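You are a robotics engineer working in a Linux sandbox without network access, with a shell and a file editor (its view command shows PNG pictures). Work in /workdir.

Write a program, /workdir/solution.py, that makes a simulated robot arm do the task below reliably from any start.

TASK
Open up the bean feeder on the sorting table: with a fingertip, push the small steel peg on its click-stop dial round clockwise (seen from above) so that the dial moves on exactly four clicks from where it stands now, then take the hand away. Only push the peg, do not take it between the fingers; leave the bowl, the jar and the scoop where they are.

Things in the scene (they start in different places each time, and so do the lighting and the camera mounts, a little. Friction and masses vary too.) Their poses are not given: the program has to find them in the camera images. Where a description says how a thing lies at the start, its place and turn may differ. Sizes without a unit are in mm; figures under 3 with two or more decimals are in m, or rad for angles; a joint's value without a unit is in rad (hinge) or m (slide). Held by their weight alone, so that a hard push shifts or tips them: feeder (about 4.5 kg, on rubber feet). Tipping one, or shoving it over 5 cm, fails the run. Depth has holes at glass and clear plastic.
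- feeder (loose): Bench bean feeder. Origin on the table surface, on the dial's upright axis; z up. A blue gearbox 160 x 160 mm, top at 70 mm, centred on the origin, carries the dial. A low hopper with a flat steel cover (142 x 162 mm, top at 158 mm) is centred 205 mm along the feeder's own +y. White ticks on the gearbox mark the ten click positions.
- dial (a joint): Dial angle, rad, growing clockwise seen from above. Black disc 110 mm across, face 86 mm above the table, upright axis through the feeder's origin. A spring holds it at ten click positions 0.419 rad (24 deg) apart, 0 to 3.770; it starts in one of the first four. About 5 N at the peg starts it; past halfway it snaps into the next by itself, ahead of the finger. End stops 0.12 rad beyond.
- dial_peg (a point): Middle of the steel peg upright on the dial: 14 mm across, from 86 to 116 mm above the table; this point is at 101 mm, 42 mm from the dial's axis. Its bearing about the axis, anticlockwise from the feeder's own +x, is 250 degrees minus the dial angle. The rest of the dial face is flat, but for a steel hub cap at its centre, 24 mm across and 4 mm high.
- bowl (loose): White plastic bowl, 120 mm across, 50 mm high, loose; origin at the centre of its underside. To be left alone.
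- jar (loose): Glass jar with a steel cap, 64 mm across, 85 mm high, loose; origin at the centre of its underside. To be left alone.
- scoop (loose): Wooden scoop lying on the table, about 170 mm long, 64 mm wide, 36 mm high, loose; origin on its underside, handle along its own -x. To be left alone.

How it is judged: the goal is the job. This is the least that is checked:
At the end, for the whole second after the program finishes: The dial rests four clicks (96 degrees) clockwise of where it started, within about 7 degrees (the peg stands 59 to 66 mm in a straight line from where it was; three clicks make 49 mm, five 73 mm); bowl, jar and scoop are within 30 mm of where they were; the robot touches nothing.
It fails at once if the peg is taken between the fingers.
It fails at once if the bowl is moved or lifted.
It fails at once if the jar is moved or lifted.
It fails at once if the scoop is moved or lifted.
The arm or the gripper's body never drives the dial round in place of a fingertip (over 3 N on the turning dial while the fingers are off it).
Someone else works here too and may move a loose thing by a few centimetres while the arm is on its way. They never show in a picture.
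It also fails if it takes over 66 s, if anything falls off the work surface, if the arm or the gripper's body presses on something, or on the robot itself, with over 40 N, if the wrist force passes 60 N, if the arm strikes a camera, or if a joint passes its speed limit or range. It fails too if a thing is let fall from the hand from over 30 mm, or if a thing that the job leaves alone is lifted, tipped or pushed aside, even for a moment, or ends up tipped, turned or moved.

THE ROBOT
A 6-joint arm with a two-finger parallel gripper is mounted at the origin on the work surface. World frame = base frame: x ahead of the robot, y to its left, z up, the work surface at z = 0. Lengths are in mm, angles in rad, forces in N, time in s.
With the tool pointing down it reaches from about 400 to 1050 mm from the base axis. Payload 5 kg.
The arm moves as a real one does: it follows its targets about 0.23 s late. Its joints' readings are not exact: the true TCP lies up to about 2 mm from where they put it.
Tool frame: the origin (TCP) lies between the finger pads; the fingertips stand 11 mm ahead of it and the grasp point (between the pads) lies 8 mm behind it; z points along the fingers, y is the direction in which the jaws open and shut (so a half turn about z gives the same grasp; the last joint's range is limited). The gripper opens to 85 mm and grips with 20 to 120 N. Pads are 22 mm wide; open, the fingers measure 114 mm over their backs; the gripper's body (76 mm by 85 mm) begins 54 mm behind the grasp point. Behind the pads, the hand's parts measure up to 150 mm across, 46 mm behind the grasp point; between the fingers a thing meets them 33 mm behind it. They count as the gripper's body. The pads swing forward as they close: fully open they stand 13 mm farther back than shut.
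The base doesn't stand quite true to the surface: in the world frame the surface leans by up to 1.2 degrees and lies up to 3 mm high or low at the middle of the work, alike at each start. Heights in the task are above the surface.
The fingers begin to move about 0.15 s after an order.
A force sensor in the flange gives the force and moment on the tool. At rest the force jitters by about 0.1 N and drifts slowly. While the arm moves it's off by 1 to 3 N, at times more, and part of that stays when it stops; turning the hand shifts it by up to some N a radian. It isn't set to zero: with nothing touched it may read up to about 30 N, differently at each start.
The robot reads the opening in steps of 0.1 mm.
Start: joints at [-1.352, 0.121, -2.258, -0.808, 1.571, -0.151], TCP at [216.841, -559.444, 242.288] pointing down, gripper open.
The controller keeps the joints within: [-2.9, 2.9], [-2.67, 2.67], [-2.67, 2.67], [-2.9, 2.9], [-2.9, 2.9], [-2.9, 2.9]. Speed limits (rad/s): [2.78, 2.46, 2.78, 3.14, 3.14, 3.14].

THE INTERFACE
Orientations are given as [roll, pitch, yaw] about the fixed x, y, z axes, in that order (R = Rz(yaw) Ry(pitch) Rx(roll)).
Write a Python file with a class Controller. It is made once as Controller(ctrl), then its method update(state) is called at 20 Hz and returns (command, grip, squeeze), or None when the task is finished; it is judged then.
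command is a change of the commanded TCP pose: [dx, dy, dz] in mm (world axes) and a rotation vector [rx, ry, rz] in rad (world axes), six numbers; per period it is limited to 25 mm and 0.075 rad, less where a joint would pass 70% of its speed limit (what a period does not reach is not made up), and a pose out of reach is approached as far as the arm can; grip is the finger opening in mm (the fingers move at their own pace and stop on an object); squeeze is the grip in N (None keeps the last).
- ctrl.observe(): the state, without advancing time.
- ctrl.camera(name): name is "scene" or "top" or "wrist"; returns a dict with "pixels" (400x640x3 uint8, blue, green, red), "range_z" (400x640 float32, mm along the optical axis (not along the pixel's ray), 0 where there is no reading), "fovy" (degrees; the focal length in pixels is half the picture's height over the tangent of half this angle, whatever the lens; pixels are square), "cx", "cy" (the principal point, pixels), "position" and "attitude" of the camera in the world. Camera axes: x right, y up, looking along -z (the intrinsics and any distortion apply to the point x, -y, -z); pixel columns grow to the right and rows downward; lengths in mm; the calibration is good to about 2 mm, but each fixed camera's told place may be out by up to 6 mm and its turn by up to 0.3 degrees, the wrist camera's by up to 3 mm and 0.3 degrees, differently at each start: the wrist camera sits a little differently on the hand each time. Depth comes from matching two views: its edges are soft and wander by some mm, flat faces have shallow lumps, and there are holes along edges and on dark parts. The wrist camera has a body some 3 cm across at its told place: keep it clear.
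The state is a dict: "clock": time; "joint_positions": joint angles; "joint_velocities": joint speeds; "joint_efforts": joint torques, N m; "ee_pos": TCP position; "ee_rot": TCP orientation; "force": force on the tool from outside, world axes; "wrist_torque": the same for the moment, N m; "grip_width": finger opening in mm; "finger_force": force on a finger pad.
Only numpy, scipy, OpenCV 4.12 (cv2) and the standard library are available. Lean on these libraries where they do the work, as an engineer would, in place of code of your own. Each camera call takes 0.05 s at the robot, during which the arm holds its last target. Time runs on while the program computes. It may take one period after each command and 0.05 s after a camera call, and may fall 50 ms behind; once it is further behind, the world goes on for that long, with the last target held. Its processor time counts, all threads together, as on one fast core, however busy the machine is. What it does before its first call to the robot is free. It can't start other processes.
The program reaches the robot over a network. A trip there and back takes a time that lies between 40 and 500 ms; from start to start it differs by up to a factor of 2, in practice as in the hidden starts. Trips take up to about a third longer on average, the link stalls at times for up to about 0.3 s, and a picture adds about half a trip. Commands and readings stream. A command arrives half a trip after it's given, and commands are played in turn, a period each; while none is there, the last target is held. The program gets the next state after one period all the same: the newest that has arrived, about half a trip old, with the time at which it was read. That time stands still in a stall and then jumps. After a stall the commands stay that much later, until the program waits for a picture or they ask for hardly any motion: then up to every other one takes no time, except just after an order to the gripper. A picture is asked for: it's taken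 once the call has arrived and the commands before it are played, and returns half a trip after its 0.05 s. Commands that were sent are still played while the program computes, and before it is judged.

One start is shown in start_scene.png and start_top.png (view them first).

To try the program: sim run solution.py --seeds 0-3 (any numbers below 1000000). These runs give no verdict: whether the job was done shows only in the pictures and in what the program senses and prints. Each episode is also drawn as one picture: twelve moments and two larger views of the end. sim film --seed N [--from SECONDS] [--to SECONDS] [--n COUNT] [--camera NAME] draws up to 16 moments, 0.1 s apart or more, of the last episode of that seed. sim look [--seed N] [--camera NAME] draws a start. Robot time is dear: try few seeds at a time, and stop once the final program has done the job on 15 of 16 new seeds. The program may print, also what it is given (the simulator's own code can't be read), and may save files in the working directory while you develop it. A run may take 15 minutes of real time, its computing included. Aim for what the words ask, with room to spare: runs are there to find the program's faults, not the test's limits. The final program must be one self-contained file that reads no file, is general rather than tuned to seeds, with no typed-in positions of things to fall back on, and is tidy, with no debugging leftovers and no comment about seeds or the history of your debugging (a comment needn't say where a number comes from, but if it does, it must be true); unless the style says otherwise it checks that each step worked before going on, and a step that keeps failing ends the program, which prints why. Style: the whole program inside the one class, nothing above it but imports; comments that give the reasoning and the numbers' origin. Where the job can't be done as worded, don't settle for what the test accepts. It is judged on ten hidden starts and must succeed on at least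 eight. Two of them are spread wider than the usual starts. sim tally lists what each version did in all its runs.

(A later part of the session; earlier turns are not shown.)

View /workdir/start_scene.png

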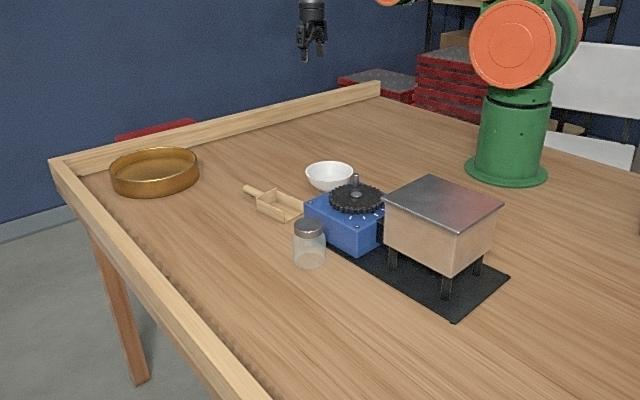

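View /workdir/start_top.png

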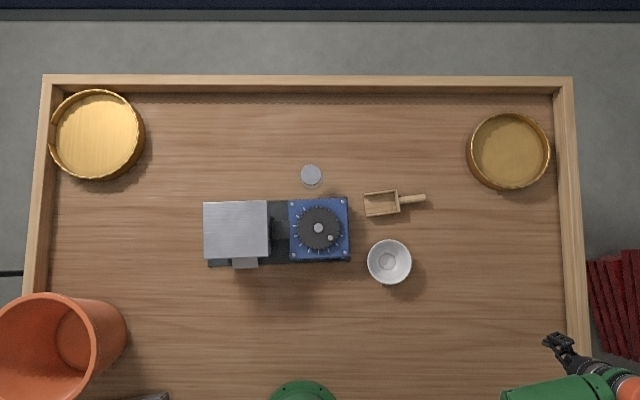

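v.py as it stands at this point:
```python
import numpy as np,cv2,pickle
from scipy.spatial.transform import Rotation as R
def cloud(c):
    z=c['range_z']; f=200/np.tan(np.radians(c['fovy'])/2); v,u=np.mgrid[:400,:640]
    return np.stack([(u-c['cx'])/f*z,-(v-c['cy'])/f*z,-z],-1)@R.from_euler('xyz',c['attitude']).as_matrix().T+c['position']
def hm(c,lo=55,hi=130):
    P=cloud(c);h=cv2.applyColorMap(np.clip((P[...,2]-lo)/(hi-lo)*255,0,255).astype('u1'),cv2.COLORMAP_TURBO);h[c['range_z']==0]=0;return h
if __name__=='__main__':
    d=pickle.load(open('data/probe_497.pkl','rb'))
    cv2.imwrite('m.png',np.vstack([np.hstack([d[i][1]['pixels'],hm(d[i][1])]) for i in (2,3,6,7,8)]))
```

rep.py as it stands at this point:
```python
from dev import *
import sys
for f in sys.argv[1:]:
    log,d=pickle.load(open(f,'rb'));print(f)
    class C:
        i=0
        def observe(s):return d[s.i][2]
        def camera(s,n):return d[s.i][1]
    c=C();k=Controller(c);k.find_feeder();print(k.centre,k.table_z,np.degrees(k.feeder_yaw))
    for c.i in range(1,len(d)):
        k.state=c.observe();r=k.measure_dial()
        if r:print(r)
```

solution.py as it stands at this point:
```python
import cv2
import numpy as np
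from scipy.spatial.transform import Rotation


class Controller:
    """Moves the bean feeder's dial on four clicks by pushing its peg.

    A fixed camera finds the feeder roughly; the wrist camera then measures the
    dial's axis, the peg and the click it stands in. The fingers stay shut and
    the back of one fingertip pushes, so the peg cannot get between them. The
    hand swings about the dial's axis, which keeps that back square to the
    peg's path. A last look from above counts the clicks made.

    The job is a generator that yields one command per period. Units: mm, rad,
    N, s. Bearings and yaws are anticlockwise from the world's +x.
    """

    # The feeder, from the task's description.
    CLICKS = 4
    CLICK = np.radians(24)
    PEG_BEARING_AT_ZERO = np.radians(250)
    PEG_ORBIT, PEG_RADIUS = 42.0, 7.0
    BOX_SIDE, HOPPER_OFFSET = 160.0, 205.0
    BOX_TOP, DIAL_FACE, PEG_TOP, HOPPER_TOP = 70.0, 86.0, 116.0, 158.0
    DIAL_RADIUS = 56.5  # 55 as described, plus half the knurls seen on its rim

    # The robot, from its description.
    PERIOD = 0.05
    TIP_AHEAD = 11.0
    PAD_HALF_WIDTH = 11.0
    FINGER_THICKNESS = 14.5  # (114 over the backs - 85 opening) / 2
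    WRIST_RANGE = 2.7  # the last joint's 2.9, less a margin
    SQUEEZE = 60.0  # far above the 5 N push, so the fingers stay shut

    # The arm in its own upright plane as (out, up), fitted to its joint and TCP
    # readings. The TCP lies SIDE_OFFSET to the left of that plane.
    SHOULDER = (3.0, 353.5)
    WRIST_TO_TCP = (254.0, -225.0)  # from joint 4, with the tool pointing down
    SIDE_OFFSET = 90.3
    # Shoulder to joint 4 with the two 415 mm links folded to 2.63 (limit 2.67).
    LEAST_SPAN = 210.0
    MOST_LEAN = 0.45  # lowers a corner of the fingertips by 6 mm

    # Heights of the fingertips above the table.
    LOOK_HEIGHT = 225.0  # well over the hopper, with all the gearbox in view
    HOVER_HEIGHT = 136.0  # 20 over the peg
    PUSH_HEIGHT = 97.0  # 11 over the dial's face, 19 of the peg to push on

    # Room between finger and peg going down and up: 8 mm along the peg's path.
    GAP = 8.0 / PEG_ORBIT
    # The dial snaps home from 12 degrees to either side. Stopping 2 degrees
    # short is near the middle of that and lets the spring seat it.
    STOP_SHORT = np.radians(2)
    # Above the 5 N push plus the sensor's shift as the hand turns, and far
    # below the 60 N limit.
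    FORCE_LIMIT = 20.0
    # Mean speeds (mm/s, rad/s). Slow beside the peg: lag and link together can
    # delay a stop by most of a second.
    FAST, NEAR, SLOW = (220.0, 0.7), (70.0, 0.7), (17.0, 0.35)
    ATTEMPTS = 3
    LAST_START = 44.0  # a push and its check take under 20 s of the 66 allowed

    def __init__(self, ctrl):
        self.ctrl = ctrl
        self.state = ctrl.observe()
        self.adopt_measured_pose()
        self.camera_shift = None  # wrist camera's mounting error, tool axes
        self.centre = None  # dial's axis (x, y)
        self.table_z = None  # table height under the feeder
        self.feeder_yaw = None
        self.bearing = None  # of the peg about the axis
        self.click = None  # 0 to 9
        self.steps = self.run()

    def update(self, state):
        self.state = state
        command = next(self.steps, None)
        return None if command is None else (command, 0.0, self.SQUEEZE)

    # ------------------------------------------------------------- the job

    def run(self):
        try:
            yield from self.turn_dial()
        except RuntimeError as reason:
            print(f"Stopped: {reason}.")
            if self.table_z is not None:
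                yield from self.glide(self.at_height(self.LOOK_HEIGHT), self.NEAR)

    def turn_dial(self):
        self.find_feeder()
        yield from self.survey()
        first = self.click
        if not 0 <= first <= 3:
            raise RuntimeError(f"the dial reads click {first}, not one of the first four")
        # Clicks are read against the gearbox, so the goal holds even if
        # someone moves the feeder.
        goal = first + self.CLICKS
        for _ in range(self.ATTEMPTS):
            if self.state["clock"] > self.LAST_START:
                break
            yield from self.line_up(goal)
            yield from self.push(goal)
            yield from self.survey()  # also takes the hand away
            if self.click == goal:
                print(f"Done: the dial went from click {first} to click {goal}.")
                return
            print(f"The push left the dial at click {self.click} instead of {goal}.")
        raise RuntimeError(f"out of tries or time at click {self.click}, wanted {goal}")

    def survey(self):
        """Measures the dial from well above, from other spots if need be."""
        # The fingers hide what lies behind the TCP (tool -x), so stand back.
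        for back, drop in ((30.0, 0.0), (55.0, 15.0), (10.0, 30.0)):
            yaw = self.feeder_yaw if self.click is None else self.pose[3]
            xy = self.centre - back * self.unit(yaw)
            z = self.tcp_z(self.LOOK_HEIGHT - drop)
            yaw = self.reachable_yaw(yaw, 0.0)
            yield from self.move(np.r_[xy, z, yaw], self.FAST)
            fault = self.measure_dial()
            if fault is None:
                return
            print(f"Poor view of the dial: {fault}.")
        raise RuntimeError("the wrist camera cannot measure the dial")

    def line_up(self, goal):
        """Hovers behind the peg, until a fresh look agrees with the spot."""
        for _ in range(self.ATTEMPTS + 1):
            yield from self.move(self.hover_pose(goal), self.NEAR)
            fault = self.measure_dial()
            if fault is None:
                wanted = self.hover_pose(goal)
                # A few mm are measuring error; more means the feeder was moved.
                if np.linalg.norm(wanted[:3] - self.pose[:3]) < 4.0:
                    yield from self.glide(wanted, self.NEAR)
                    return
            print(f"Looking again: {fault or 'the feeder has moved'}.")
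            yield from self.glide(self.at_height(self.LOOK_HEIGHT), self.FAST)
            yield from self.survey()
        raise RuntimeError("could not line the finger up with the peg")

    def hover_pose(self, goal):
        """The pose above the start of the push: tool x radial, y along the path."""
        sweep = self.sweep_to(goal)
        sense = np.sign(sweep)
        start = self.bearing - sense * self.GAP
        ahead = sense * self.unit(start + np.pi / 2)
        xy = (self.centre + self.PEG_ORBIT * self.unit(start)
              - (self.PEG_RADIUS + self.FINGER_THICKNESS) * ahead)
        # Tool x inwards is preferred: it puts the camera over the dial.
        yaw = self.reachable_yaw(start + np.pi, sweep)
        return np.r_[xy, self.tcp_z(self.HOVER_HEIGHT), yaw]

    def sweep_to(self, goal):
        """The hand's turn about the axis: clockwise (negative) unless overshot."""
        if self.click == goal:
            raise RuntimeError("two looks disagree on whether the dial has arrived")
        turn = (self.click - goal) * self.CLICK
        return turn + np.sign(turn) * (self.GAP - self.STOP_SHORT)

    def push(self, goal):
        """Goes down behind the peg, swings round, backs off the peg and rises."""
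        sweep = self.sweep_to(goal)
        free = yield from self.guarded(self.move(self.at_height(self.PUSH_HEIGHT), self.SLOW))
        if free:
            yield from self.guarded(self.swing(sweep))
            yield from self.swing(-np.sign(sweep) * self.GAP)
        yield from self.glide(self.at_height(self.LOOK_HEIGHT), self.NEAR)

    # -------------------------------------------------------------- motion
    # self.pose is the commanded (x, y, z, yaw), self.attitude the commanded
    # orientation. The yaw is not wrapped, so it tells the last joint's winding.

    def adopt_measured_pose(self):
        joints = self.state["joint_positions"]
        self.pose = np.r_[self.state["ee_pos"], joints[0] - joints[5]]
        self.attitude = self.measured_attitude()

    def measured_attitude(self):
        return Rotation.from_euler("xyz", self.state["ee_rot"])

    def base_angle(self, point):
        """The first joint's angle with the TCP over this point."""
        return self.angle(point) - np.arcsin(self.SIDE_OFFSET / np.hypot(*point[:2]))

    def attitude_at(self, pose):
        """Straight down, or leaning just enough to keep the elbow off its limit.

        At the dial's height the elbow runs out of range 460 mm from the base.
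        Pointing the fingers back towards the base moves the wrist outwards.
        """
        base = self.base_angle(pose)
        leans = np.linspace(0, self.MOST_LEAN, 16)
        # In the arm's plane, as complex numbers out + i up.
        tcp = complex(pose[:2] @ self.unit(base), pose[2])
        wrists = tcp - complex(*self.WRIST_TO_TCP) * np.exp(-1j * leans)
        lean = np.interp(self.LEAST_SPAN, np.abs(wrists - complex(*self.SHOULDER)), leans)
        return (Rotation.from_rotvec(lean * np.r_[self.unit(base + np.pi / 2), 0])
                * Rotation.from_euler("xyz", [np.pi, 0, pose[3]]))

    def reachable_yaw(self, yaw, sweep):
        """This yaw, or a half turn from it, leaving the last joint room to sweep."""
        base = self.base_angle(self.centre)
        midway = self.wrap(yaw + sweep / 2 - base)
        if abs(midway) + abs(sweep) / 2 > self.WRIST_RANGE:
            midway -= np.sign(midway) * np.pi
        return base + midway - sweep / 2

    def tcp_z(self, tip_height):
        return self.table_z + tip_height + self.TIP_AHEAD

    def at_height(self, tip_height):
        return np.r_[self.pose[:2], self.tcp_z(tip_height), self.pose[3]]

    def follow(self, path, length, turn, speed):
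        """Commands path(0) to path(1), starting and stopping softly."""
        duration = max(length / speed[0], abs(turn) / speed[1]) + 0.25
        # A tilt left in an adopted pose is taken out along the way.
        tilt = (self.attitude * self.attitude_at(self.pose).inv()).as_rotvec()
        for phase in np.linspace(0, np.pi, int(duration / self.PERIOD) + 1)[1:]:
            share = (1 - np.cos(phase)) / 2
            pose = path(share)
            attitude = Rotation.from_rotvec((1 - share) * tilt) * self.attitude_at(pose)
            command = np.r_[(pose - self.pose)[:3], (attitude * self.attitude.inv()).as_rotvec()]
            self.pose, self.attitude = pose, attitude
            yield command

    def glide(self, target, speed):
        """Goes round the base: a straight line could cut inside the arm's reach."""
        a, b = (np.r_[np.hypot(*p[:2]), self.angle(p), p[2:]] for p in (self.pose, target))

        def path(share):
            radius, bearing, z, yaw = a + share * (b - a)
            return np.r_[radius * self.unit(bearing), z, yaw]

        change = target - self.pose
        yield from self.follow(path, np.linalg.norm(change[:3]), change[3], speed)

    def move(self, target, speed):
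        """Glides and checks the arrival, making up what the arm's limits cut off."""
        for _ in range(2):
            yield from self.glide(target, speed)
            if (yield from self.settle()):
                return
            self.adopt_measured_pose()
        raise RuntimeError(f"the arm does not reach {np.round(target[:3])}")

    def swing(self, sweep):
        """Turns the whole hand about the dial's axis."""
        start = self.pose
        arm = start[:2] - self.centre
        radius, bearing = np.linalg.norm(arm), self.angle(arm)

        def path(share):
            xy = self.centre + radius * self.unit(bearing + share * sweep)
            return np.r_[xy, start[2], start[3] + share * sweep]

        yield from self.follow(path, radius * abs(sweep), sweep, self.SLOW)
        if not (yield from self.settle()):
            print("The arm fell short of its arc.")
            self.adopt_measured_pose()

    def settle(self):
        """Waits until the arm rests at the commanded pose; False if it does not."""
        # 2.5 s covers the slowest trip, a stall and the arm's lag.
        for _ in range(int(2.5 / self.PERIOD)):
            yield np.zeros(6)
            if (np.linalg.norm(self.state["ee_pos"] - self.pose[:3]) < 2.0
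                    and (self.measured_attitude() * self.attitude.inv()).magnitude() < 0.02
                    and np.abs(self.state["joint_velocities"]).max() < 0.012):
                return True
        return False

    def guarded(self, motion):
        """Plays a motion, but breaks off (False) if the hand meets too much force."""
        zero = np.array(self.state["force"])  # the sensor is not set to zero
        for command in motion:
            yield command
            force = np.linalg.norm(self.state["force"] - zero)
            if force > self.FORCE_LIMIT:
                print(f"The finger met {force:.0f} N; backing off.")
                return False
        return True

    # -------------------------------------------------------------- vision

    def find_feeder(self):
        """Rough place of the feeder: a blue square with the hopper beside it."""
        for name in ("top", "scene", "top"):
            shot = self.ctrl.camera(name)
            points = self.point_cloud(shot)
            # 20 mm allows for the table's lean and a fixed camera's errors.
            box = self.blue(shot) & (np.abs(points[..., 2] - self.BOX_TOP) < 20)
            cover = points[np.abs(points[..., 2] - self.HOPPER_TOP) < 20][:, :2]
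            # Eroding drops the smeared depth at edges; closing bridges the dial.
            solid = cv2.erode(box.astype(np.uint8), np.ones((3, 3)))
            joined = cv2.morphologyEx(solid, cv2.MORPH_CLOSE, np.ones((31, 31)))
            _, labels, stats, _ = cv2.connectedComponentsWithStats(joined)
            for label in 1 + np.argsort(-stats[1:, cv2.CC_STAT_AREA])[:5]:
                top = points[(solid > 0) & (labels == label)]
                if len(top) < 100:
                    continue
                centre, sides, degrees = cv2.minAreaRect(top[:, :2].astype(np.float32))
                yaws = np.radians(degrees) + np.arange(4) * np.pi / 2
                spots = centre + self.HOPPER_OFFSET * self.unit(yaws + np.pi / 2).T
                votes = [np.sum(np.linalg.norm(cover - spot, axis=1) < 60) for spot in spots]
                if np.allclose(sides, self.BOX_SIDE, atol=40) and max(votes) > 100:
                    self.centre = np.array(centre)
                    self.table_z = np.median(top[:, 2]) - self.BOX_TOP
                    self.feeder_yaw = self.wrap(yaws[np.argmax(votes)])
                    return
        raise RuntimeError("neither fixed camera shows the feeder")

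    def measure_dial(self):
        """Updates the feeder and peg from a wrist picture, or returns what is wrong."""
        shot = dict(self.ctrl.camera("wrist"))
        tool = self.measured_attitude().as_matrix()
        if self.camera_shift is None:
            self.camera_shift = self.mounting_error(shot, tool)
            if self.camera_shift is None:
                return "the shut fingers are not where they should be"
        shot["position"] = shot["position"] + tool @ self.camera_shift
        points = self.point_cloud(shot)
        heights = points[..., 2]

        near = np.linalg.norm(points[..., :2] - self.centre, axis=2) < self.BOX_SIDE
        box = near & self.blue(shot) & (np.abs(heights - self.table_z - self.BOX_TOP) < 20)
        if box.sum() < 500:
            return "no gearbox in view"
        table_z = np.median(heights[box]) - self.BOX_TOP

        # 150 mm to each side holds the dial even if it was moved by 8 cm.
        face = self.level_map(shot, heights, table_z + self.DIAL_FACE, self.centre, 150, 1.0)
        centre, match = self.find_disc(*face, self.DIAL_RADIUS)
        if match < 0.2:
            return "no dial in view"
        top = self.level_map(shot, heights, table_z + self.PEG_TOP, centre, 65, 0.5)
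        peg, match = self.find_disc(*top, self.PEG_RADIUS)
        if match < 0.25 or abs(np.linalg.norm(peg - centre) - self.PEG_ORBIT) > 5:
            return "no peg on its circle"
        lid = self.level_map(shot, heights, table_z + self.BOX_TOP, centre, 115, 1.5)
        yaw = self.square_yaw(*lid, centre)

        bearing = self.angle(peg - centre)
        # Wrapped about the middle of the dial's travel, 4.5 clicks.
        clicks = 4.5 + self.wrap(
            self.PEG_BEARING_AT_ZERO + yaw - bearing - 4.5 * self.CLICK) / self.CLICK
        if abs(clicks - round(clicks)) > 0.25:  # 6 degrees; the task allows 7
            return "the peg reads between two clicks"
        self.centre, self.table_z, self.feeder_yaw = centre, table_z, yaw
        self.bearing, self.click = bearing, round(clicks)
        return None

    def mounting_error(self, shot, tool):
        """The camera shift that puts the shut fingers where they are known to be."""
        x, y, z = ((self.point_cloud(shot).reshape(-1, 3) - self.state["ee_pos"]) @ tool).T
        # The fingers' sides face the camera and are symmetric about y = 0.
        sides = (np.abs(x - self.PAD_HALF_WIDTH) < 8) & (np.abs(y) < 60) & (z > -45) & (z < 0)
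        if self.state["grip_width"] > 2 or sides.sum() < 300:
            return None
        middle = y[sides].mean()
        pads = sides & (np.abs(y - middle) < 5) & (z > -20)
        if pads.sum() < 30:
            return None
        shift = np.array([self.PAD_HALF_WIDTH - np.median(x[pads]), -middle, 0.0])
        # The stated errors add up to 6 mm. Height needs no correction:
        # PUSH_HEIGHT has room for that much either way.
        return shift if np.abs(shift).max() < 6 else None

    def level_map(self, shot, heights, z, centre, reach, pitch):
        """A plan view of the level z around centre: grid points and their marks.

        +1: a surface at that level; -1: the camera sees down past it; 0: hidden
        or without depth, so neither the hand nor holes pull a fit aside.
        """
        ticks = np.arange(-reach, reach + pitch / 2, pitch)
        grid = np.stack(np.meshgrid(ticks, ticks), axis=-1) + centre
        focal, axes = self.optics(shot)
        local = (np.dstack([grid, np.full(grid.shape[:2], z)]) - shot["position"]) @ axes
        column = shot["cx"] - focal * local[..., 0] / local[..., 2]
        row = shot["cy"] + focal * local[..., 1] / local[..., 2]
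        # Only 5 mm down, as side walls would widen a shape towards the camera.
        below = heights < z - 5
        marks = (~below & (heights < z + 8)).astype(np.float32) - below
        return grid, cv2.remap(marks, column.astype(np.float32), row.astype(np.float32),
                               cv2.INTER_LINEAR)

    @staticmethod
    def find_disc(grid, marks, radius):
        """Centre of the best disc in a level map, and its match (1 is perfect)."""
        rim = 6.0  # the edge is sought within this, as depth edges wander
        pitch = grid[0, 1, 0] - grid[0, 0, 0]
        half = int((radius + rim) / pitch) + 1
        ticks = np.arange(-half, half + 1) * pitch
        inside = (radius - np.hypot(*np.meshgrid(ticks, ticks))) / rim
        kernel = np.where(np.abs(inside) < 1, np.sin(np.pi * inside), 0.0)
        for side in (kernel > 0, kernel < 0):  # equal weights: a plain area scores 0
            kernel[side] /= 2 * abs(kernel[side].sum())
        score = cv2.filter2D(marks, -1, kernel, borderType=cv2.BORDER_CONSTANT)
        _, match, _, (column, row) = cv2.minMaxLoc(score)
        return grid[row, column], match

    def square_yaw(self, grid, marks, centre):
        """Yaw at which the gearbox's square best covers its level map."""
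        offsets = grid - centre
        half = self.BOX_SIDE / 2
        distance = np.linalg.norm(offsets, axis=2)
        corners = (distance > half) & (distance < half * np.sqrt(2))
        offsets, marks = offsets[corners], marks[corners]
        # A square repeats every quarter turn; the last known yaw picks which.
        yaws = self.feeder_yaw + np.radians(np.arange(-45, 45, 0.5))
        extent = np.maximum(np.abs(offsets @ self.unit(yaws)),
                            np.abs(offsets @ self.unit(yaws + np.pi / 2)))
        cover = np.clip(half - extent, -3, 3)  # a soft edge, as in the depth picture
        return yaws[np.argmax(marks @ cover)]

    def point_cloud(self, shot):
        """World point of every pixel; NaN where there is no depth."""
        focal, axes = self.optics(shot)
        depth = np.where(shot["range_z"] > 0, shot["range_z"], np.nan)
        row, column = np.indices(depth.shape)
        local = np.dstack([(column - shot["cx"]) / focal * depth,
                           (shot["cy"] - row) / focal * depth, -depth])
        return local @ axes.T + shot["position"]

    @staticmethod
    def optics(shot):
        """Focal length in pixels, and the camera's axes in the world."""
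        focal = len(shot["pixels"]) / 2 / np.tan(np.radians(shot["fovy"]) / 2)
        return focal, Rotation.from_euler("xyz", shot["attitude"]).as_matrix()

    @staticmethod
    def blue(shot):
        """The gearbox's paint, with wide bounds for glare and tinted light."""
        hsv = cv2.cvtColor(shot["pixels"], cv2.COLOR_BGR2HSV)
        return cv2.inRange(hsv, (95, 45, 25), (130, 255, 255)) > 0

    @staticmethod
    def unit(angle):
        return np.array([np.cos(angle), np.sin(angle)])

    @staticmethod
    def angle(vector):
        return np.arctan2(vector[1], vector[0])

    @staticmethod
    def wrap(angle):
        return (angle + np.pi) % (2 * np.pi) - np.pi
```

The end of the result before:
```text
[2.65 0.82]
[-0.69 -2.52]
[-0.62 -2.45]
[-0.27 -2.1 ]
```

```bash
cd /workdir; sed -i 's/(20,1.5)/(20,1.9)/' t4.py; sim run t4.py --seeds 47; sed -n 1,75p solution.py; awk 'length>100' solution.py
```

```text
seed 47: ran (44.56 s)
  peaks (forces smoothed over 0.04 s; joint_speed as a share of its limit): {'wrist_N': 5.76, 'joint_speed': 0.34}
  printed:
    t4.0 c [468.9  93. ] peg [433.4 111. ] z-6.1 yaw-23.2 b153.1 clicks3.07 orbit39.8 m 0.80 0.88 [-0.6  1.4]
    t9.5 c [468.9  94. ] peg [431.9 112.5] z-5.1 yaw-23.7 b153.4 clicks3.04 orbit41.4 m 0.40 0.92 [-0.6  1.4]
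    The finger met 4 N; backing off.
    Poor view of the dial: no peg on its circle.
    t24.1 c [468.9  92. ] peg [432.9 110.5] z-6.2 yaw-23.7 b152.8 clicks3.06 orbit40.5 m 0.80 0.93 [-0.6  1.4]
    The push left the dial at click 3 instead of 7.
    t29.5 c [468.9  94. ] peg [431.9 112.5] z-5.1 yaw-23.2 b153.4 clicks3.06 orbit41.4 m 0.39 0.94 [-0.6  1.4]
    t43.1 c [471.9  94. ] peg [493.9 130. ] z-6.2 yaw-23.2 b58.6 clicks7.01 orbit42.2 m 0.81 0.90 [-0.6  1.4]
    Done: the dial went from click 3 to click 7.
    data/run_471_94.pkl qmax [1.35 0.4  2.63 1.44 1.57 2.88]
seed 47 drawn, picture: /workdir/pics/film_13_47.png
1 run
import cv2
import numpy as np
from scipy.spatial.transform import Rotation


class Controller:
    """Moves the bean feeder's dial on four clicks by pushing its peg.

    A fixed camera finds the feeder roughly; the wrist camera then measures the
    dial's axis, the peg and the click it stands in. The fingers stay shut and
    the back of one fingertip pushes, so the peg cannot get between them. The
    hand swings about the dial's axis, which keeps that back square to the
    peg's path. A last look from above counts the clicks made.

    The job is a generator that yields one command per period. Units: mm, rad,
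    N, s. Bearings and yaws are anticlockwise from the world's +x.
    """

    # The feeder, from the task's description.
    CLICKS = 4
    CLICK = np.radians(24)
    PEG_BEARING_AT_ZERO = np.radians(250)
    PEG_ORBIT, PEG_RADIUS = 42.0, 7.0
    BOX_SIDE, HOPPER_OFFSET = 160.0, 205.0
    BOX_TOP, DIAL_FACE, PEG_TOP, HOPPER_TOP = 70.0, 86.0, 116.0, 158.0
    DIAL_RADIUS = 56.5  # 55 as described, plus half the knurls seen on its rim

    # The robot, from its description.
    PERIOD = 0.05
    TIP_AHEAD = 11.0
    PAD_HALF_WIDTH = 11.0
    FINGER_THICKNESS = 14.5  # (114 over the backs - 85 opening) / 2
    WRIST_RANGE = 2.7  # the last joint's 2.9, less a margin
    SQUEEZE = 60.0  # far above the 5 N push, so the fingers stay shut

    # The arm in its own upright plane as (out, up), fitted to its joint and TCP
    # readings. The TCP lies SIDE_OFFSET to the left of that plane.
    SHOULDER = (3.0, 353.5)
    WRIST_TO_TCP = (254.0, -225.0)  # from joint 4, with the tool pointing down
    SIDE_OFFSET = 90.3
    # Shoulder to joint 4 with the two 415 mm links folded to 2.63 (limit 2.67).
    LEAST_SPAN = 210.0
    MOST_LEAN = 0.45  # lowers a corner of the fingertips by 6 mm

    # Heights of the fingertips above the table.
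    LOOK_HEIGHT = 225.0  # well over the hopper, with all the gearbox in view
    HOVER_HEIGHT = 136.0  # 20 over the peg
    PUSH_HEIGHT = 97.0  # 11 over the dial's face, 19 of the peg to push on

    # Room between finger and peg going down and up: 8 mm along the peg's path.
    GAP = 8.0 / PEG_ORBIT
    # The dial snaps home from 12 degrees to either side. Stopping 2 degrees
    # short is near the middle of that and lets the spring seat it.
    STOP_SHORT = np.radians(2)
    # Above the 5 N push plus the sensor's shift as the hand turns, and far
    # below the 60 N limit.
    FORCE_LIMIT = 20.0
    # Mean speeds (mm/s, rad/s). Slow beside the peg: lag and link together can
    # delay a stop by most of a second.
    FAST, NEAR, SLOW = (220.0, 0.7), (70.0, 0.7), (17.0, 0.35)
    ATTEMPTS = 3
    LAST_START = 44.0  # a push and its check take under 20 s of the 66 allowed

    def __init__(self, ctrl):
        self.ctrl = ctrl
        self.state = ctrl.observe()
        self.adopt_measured_pose()
        self.camera_shift = None  # wrist camera's mounting error, tool axes
        self.centre = None  # dial's axis (x, y)
        self.table_z = None  # table height under the feeder
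        self.feeder_yaw = None
        self.bearing = None  # of the peg about the axis
        self.click = None  # 0 to 9
        self.steps = self.run()
```

```bash
cd /workdir; sed -i 's/if r:print(r)/if r:print(r,k.dd)/' rep.py; python3 rep.py data/run_471_94.pkl; python3 -c "
from v import *
l,d=pickle.load(open('data/run_471_94.pkl','rb'))
cv2.imwrite('m.png',np.vstack([np.hstack([d[i][1]['pixels'],hm(d[i][1])]) for i in (3,4)]))"
```

View /workdir/m.png

```text
data/run_471_94.pkl
[475.90103149 100.00211334] 6.514908791259359 -21.716781616210987
t4.0 c [468.9  93. ] peg [433.4 111. ] z-6.1 yaw-23.2 b153.1 clicks3.07 orbit39.8 m 0.80 0.88 [-0.6  1.4]
t9.5 c [468.9  94. ] peg [431.9 112.5] z-5.1 yaw-23.7 b153.4 clicks3.04 orbit41.4 m 0.40 0.92 [-0.6  1.4]
no peg on its circle [(array([470.90103149,  92.00211334]), 0.6488597989082336), (array([456.90103149,  91.50211334]), 0.23772476613521576)]
t24.1 c [468.9  92. ] peg [432.9 110.5] z-6.2 yaw-23.7 b152.8 clicks3.06 orbit40.5 m 0.80 0.93 [-0.6  1.4]
t29.5 c [468.9  94. ] peg [431.9 112.5] z-5.1 yaw-23.2 b153.4 clicks3.06 orbit41.4 m 0.39 0.94 [-0.6  1.4]
t43.1 c [471.9  94. ] peg [493.9 130. ] z-6.2 yaw-23.2 b58.6 clicks7.01 orbit42.2 m 0.81 0.90 [-0.6  1.4]
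```

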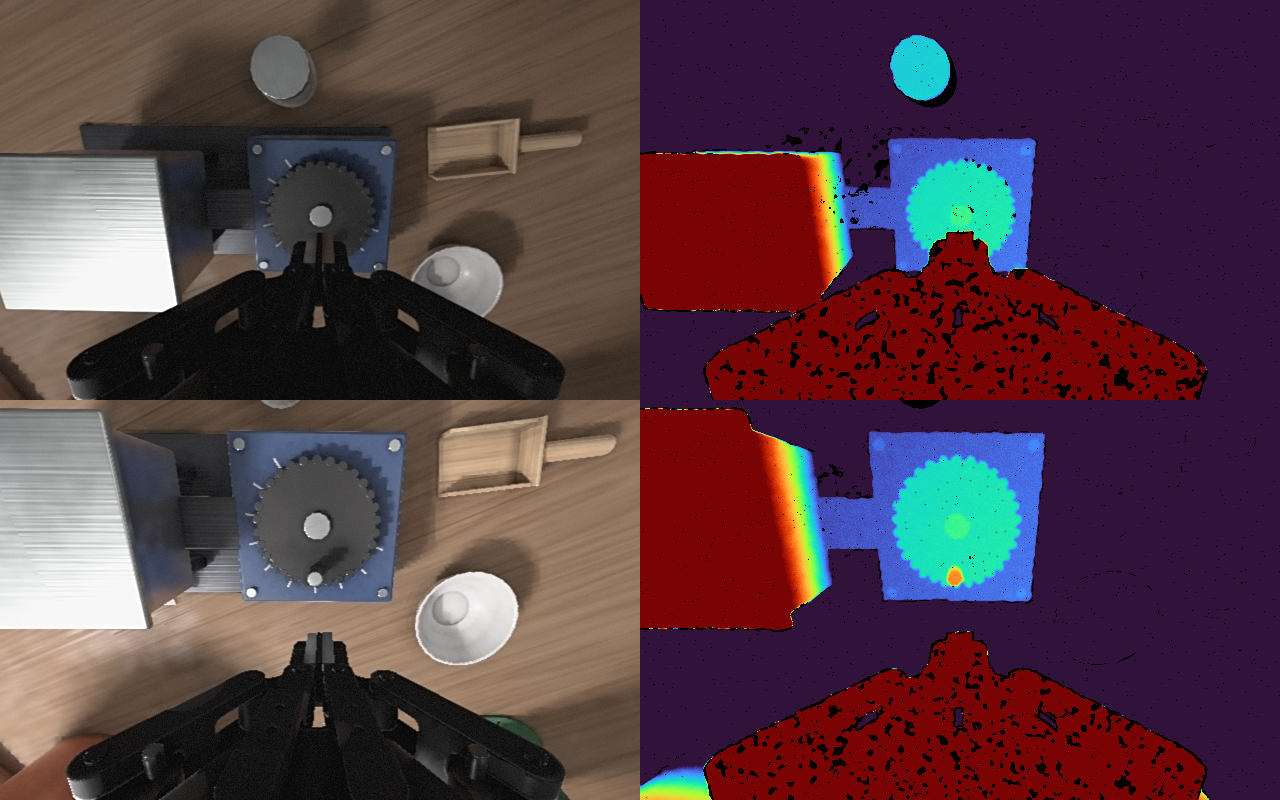

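```bash
cd /workdir; python3 - <<'E'
import pickle,glob,numpy as np
from solution import *
k=Controller.__new__(Controller)
for f in glob.glob('data/run*'):
    o=[]
    for n,c,s in pickle.load(open(f,'rb'))[1][1:]:
        k.state=s;t=k.measured_attitude().as_matrix()
        x,y,z=((k.point_cloud(c).reshape(-1,3)-s['ee_pos'])@t).T
        m=(abs(x-11)<8)&(abs(y)<60)&(z>-45)&(z<0)
        m2=(abs(x-11)<8)&(abs(y)<25)&(z>-22)&(z<0)
        o.append('%d/%d %.1f %.1f|'%(m.sum(),m2.sum(),y[m].mean(),np.percentile(y[m2],[3,97]).mean()))
    print(*o)
E
```

```text
4695/967 0.4 0.3| 4792/1005 0.8 0.6| 4369/983 0.6 0.1|
4495/908 -1.4 -0.9| 5133/987 -0.2 -0.6| 4542/874 -0.2 -0.1| 4636/900 -0.6 -0.9| 5137/1012 -0.0 -0.6| 5132/993 -0.3 -0.7|
4353/1062 -2.3 -2.6| 4411/1067 -1.9 -2.3| 4283/1054 -1.6 -2.3| 4391/1038 -1.8 -2.3| 4280/1045 -1.5 -2.3| 4246/1060 -1.3 -2.2| 4220/1024 -2.0 -2.3|
4064/1075 1.2 0.0| 4493/1040 0.0 -0.0| 4242/1078 0.2 -0.1|
3589/961 1.4 0.2| 3642/1010 1.1 0.6| 3500/1041 -0.3 0.2|
4481/906 -1.4 -0.9| 4901/941 -0.5 -1.0| 4578/938 -0.9 -0.8|
3706/968 -0.7 -0.5| 4164/1066 -0.0 -0.1| 3510/961 0.7 -0.7|
4596/914 -0.1 -0.6| 5103/987 0.0 -0.3| 4958/987 0.1 -0.6|
4411/1079 -2.2 -2.7| 4395/1066 -1.9 -2.4| 4203/1063 -2.1 -2.6|
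4578/1029 0.4 0.1| 4628/1039 0.5 0.4| 4194/875 1.0 0.6| 4424/952 0.4 0.3| 4393/936 1.1 0.3|
3978/1052 1.2 0.6| 4346/1081 1.2 0.7| 3789/1016 1.5 0.5|
3584/962 1.5 0.2|
```

```bash
cd /workdir; python3 - <<'E'
s=open('solution.py').read()
def rep(a,b):
    global s
    assert s.count(a)==1,a
    s=s.replace(a,b)
rep("""            xy = self.centre - back * self.unit(yaw)
            z = self.tcp_z(self.LOOK_HEIGHT - drop)
            yaw = self.reachable_yaw(yaw, 0.0)
""","""            yaw = self.reachable_yaw(yaw, 0.0)
            xy = self.centre - back * self.unit(yaw)
            z = self.tcp_z(self.LOOK_HEIGHT - drop)
""")
rep("if match < 0.25 or","if match < 0.4 or")
rep("""            if self.camera_shift is None:
                return "the shut fingers are not where they should be"
""","")
rep("""        shot = dict(self.ctrl.camera("wrist"))
""","""        if self.state["grip_width"] > 2:
            return "the fingers are not shut"
        shot = dict(self.ctrl.camera("wrist"))
""")
a=s.index("        # The fingers' sides face");b=s.index("    def level_map")
s=s[:a]+'''        # The fingertips' sides face the camera and are symmetric about y = 0.
        sides = (np.abs(x - self.PAD_HALF_WIDTH) < 8) & (np.abs(y) < 25) & (z > -22) & (z < 0)
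        if sides.sum() < 400:  # a clear view has about 1000
            return np.zeros(3)  # the told place, within 3 mm, is inside the 8 mm gap
        middle = np.percentile(y[sides], [3, 97]).mean()  # outline: holes hardly move it
        pads = sides & (np.abs(y - middle) < 5)
        depth = self.PAD_HALF_WIDTH - np.median(x[pads]) if pads.any() else 0.0
        # Height needs no correction: PUSH_HEIGHT has room for the error either way.
        return np.array([depth, -middle, 0.0])

'''+s[b:]
rep("""        first = self.click
""","""        first, first_bearing = self.click, self.bearing - self.feeder_yaw
""")
rep("""                print(f"Done: the dial went from click {first} to click {goal}.")
""","""                turned = np.degrees(self.wrap(first_bearing - self.bearing + self.feeder_yaw))
                print(f"Done: click {first} to click {goal}, {turned:.0f} degrees clockwise.")
""")
rep("""and returns what is wrong""","") if 0 else None
open('solution.py','w').write(s)
E
cat solution.py tail.txt > dev.py; python3 rep.py data/run* | grep -o 'clicks[-0-9.]*\|^no.*circle' | tr '\n' ' '; sim run solution.py --seeds 100-107
```

```text
clicks-0.09 clicks-0.10 clicks0.01 clicks-0.05 clicks3.02 clicks2.98 clicks4.05 clicks3.04 clicks3.03 clicks3.04 clicks7.00 clicks3.10 clicks3.11 clicks7.03 clicks3.11 clicks3.06 no peg on its circle clicks3.05 clicks3.06 clicks7.02 clicks0.93 clicks0.99 clicks5.05 clicks2.01 clicks2.02 clicks6.03 clicks3.01 clicks3.00 clicks8.08 clicks8.05 clicks6.98 clicks2.01 clicks2.01 clicks5.98 clicks-0.07 clicks-0.05 clicks4.07 clicks-0.08 clicks-0.08 clicks4.05 clicks1.96 clicks1.94 clicks6.05 seed 100: ran (20.96 s)
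  peaks (forces smoothed over 0.04 s; joint_speed as a share of its limit): {'wrist_N': 5.06, 'joint_speed': 0.2}
  printed:
    Done: click 3 to click 7, 96 degrees clockwise.
seed 101: ran (20.17 s)
  peaks (forces smoothed over 0.04 s; joint_speed as a share of its limit): {'wrist_N': 5.16, 'joint_speed': 0.27}
  printed:
    Done: click 1 to click 5, 100 degrees clockwise.
seed 102: ran (20.87 s)
  peaks (forces smoothed over 0.04 s; joint_speed as a share of its limit): {'wrist_N': 4.95, 'joint_speed': 0.21}
  printed:
    Done: click 2 to click 6, 95 degrees clockwise.
seed 103: ran (20.05 s)
  peaks (forces smoothed over 0.04 s; joint_speed as a share of its limit): {'wrist_N': 6.09, 'joint_speed': 0.29}
  printed:
    Done: click 1 to click 5, 100 degrees clockwise.
seed 104: ran (21.15 s)
  peaks (forces smoothed over 0.04 s; joint_speed as a share of its limit): {'wrist_N': 4.75, 'joint_speed': 0.31}
  printed:
    Done: click 1 to click 5, 100 degrees clockwise.
seed 105: ran (21.47 s)
  peaks (forces smoothed over 0.04 s; joint_speed as a share of its limit): {'wrist_N': 4.96, 'joint_speed': 0.31}
  printed:
    Done: click 1 to click 5, 99 degrees clockwise.
seed 106: ran (20.33 s)
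  peaks (forces smoothed over 0.04 s; joint_speed as a share of its limit): {'wrist_N': 4.79, 'joint_speed': 0.2}
  printed:
    Done: click 3 to click 7, 97 degrees clockwise.
seed 107: ran (20.92 s)
  peaks (forces smoothed over 0.04 s; joint_speed as a share of its limit): {'wrist_N': 5.11, 'joint_speed': 0.31}
  printed:
    Done: click 1 to click 5, 97 degrees clockwise.
seed 100 drawn, picture: /workdir/pics/film_21_100.png
seed 101 drawn, picture: /workdir/pics/film_21_101.png
seed 102 drawn, picture: /workdir/pics/film_21_102.png
seed 103 drawn, picture: /workdir/pics/film_21_103.png
seed 104 drawn, picture: /workdir/pics/film_21_104.png
seed 105 drawn, picture: /workdir/pics/film_21_105.png
seed 106 drawn, picture: /workdir/pics/film_21_106.png
seed 107 drawn, picture: /workdir/pics/film_21_107.png
8 run
```

```bash
cd /workdir; sim run solution.py --seeds 108-115 | grep -v drawn; python3 - <<'E'
import cv2,glob,numpy as np
A=[];B=[]
for s in range(100,116):
    i=cv2.imread(glob.glob(f'pics/film_*_{s}.png')[0])
    a=i[675:1015,60:540].copy();cv2.putText(a,str(s),(5,25),0,.8,(0,0,255),2);A.append(a)
    B.append(np.hstack([i[:225,:300],i[225:450,300:600],i[450:675,900:]]))
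cv2.imwrite('m.png',np.vstack([np.hstack(A[i:i+4]) for i in range(0,16,4)]))
cv2.imwrite('m2.png',np.vstack([np.hstack(B[i:i+2]) for i in range(0,16,2)]))
E
sim tally
```

View /workdir/m.png

View /workdir/m2.png

```text
seed 108: ran (20.68 s)
  peaks (forces smoothed over 0.04 s; joint_speed as a share of its limit): {'wrist_N': 4.73, 'joint_speed': 0.22}
  printed:
    Done: click 2 to click 6, 97 degrees clockwise.
seed 109: ran (21.35 s)
  peaks (forces smoothed over 0.04 s; joint_speed as a share of its limit): {'wrist_N': 5.5, 'joint_speed': 0.23}
  printed:
    Done: click 2 to click 6, 97 degrees clockwise.
seed 110: ran (21.22 s)
  peaks (forces smoothed over 0.04 s; joint_speed as a share of its limit): {'wrist_N': 4.88, 'joint_speed': 0.21}
  printed:
    Done: click 2 to click 6, 97 degrees clockwise.
seed 111: ran (20.52 s)
  peaks (forces smoothed over 0.04 s; joint_speed as a share of its limit): {'wrist_N': 4.79, 'joint_speed': 0.2}
  printed:
    Done: click 2 to click 6, 96 degrees clockwise.
seed 112: ran (19.81 s)
  peaks (forces smoothed over 0.04 s; joint_speed as a share of its limit): {'wrist_N': 5.35, 'joint_speed': 0.29}
  printed:
    Done: click 1 to click 5, 98 degrees clockwise.
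seed 113: ran (20.33 s)
  peaks (forces smoothed over 0.04 s; joint_speed as a share of its limit): {'wrist_N': 4.8, 'joint_speed': 0.19}
  printed:
    Done: click 3 to click 7, 96 degrees clockwise.
seed 114: ran (20.12 s)
  peaks (forces smoothed over 0.04 s; joint_speed as a share of its limit): {'wrist_N': 5.52, 'joint_speed': 0.19}
  printed:
    Done: click 2 to click 6, 97 degrees clockwise.
seed 115: ran (21.72 s)
  peaks (forces smoothed over 0.04 s; joint_speed as a share of its limit): {'wrist_N': 5.19, 'joint_speed': 0.32}
  printed:
    Done: click 0 to click 4, 98 degrees clockwise.
8 run
version 1, probe.py: 1 runs, on seeds 1; peak wrist force 1 N, highest fall 0 mm, largest shift of a thing to be left alone 0 mm
version 2, dev.py: 2 runs, on seeds 0-1; peak wrist force 5 N, highest fall 0 mm, largest shift of a thing to be left alone 0 mm
version 3, dev.py: 5 runs, on seeds 2-6; peak wrist force 5 N, highest fall 0 mm, largest shift of a thing to be left alone 0 mm
version 4, dev.py: 1 runs, on seeds 6; peak wrist force 5 N, highest fall 0 mm, largest shift of a thing to be left alone 0 mm
version 5, t1.py: 1 runs, on seeds 47; peak wrist force 6 N, highest fall 0 mm, largest shift of a thing to be left alone 0 mm
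version 6, t2.py: 1 runs, on seeds 25; peak wrist force 5 N, highest fall 0 mm, largest shift of a thing to be left alone 0 mm
version 7, t3.py: 1 runs, on seeds 11; peak wrist force 5 N, highest fall 0 mm, largest shift of a thing to be left alone 0 mm
version 8, t4.py: 1 runs, on seeds 47; peak wrist force 6 N, highest fall 0 mm, largest shift of a thing to be left alone 0 mm
version 9, solution.py as it stands: 16 runs, on seeds 100-115; peak wrist force 6 N, highest fall 0 mm, largest shift of a thing to be left alone 0 mm
```

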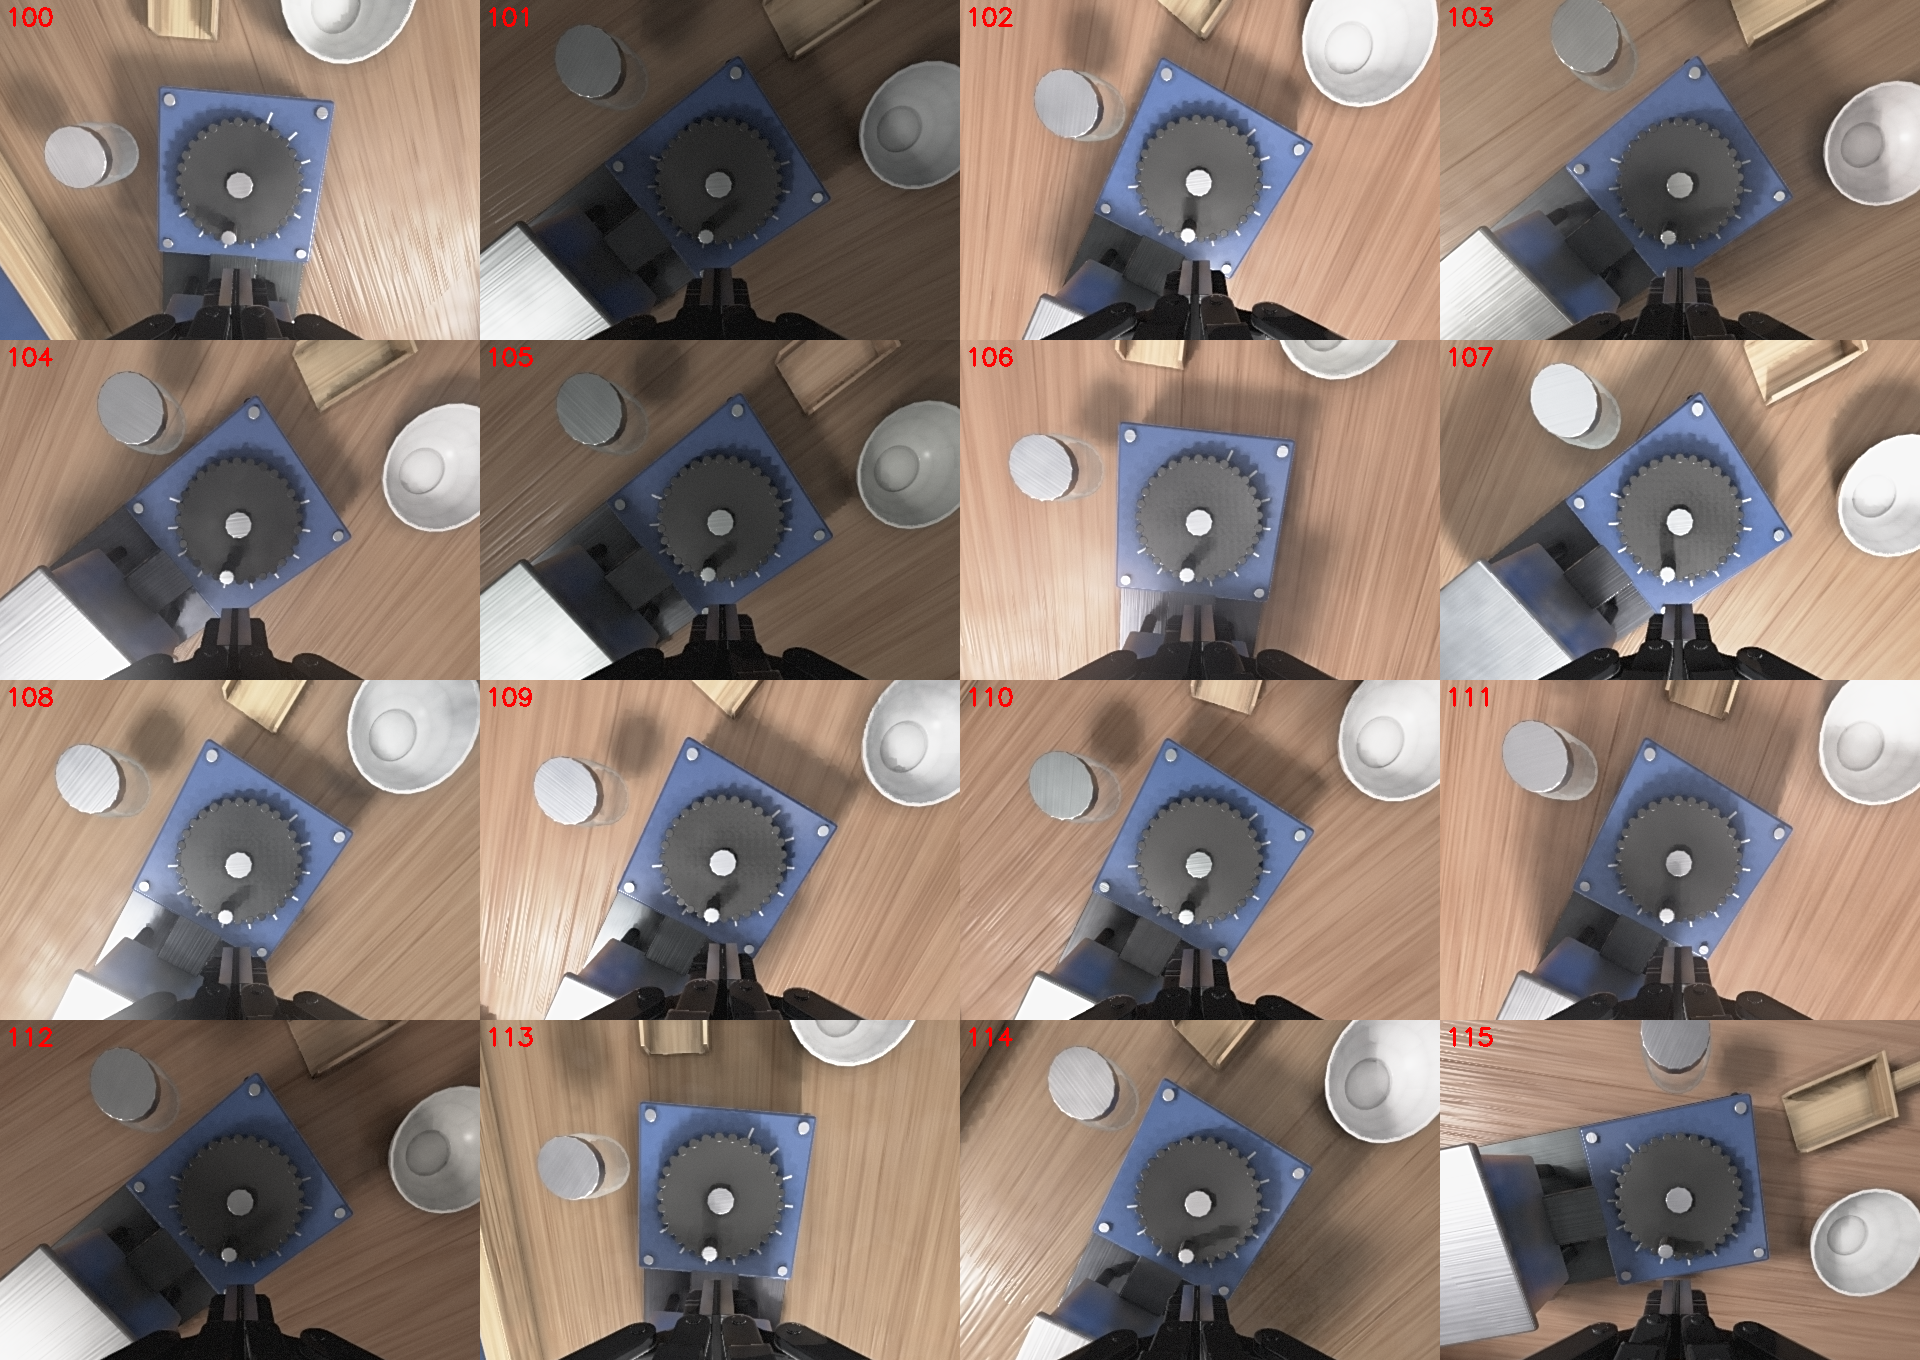

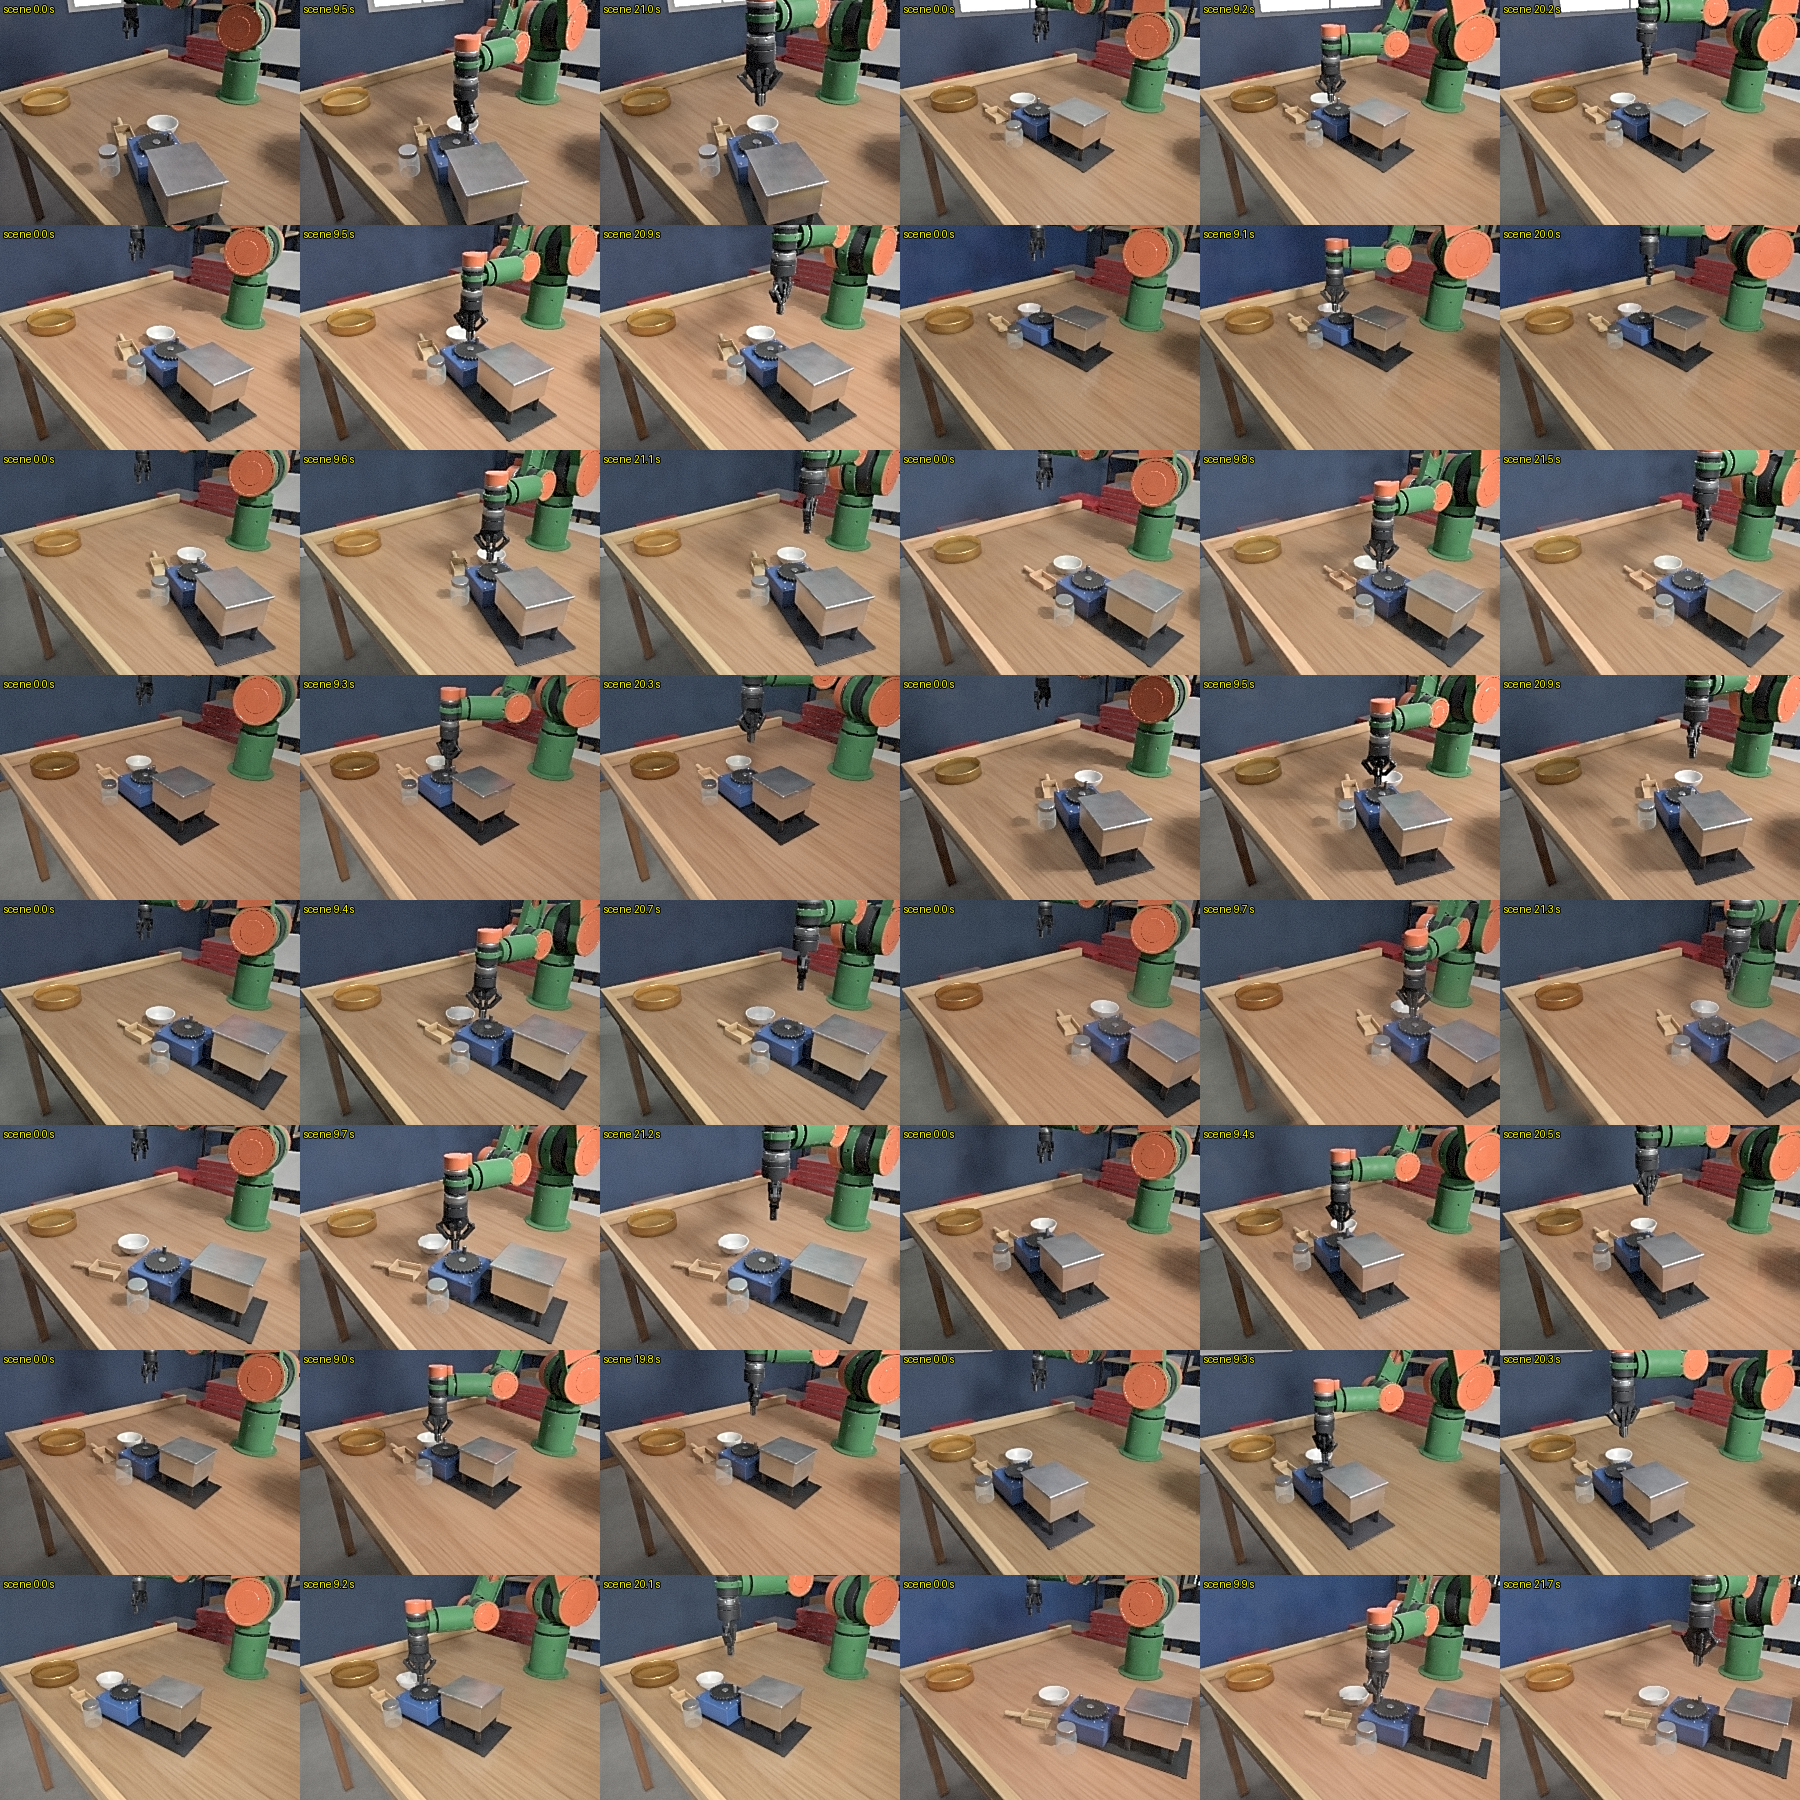

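```bash
cd /workdir; rm -rf data __pycache__ probe.py v.py a.py off.py o2.py ft.py rep.py kin.py dev.py t[1-4].py tail.txt looks.txt m.png m2.png; ls; grep -niE 'seed|pickle|open\(' solution.py; sim tally | tail -1
```

```text
pics
solution.py
start_scene.png
start_top.png
version 9, solution.py as it stands: 16 runs, on seeds 100-115; peak wrist force 6 N, highest fall 0 mm, largest shift of a thing to be left alone 0 mm
```

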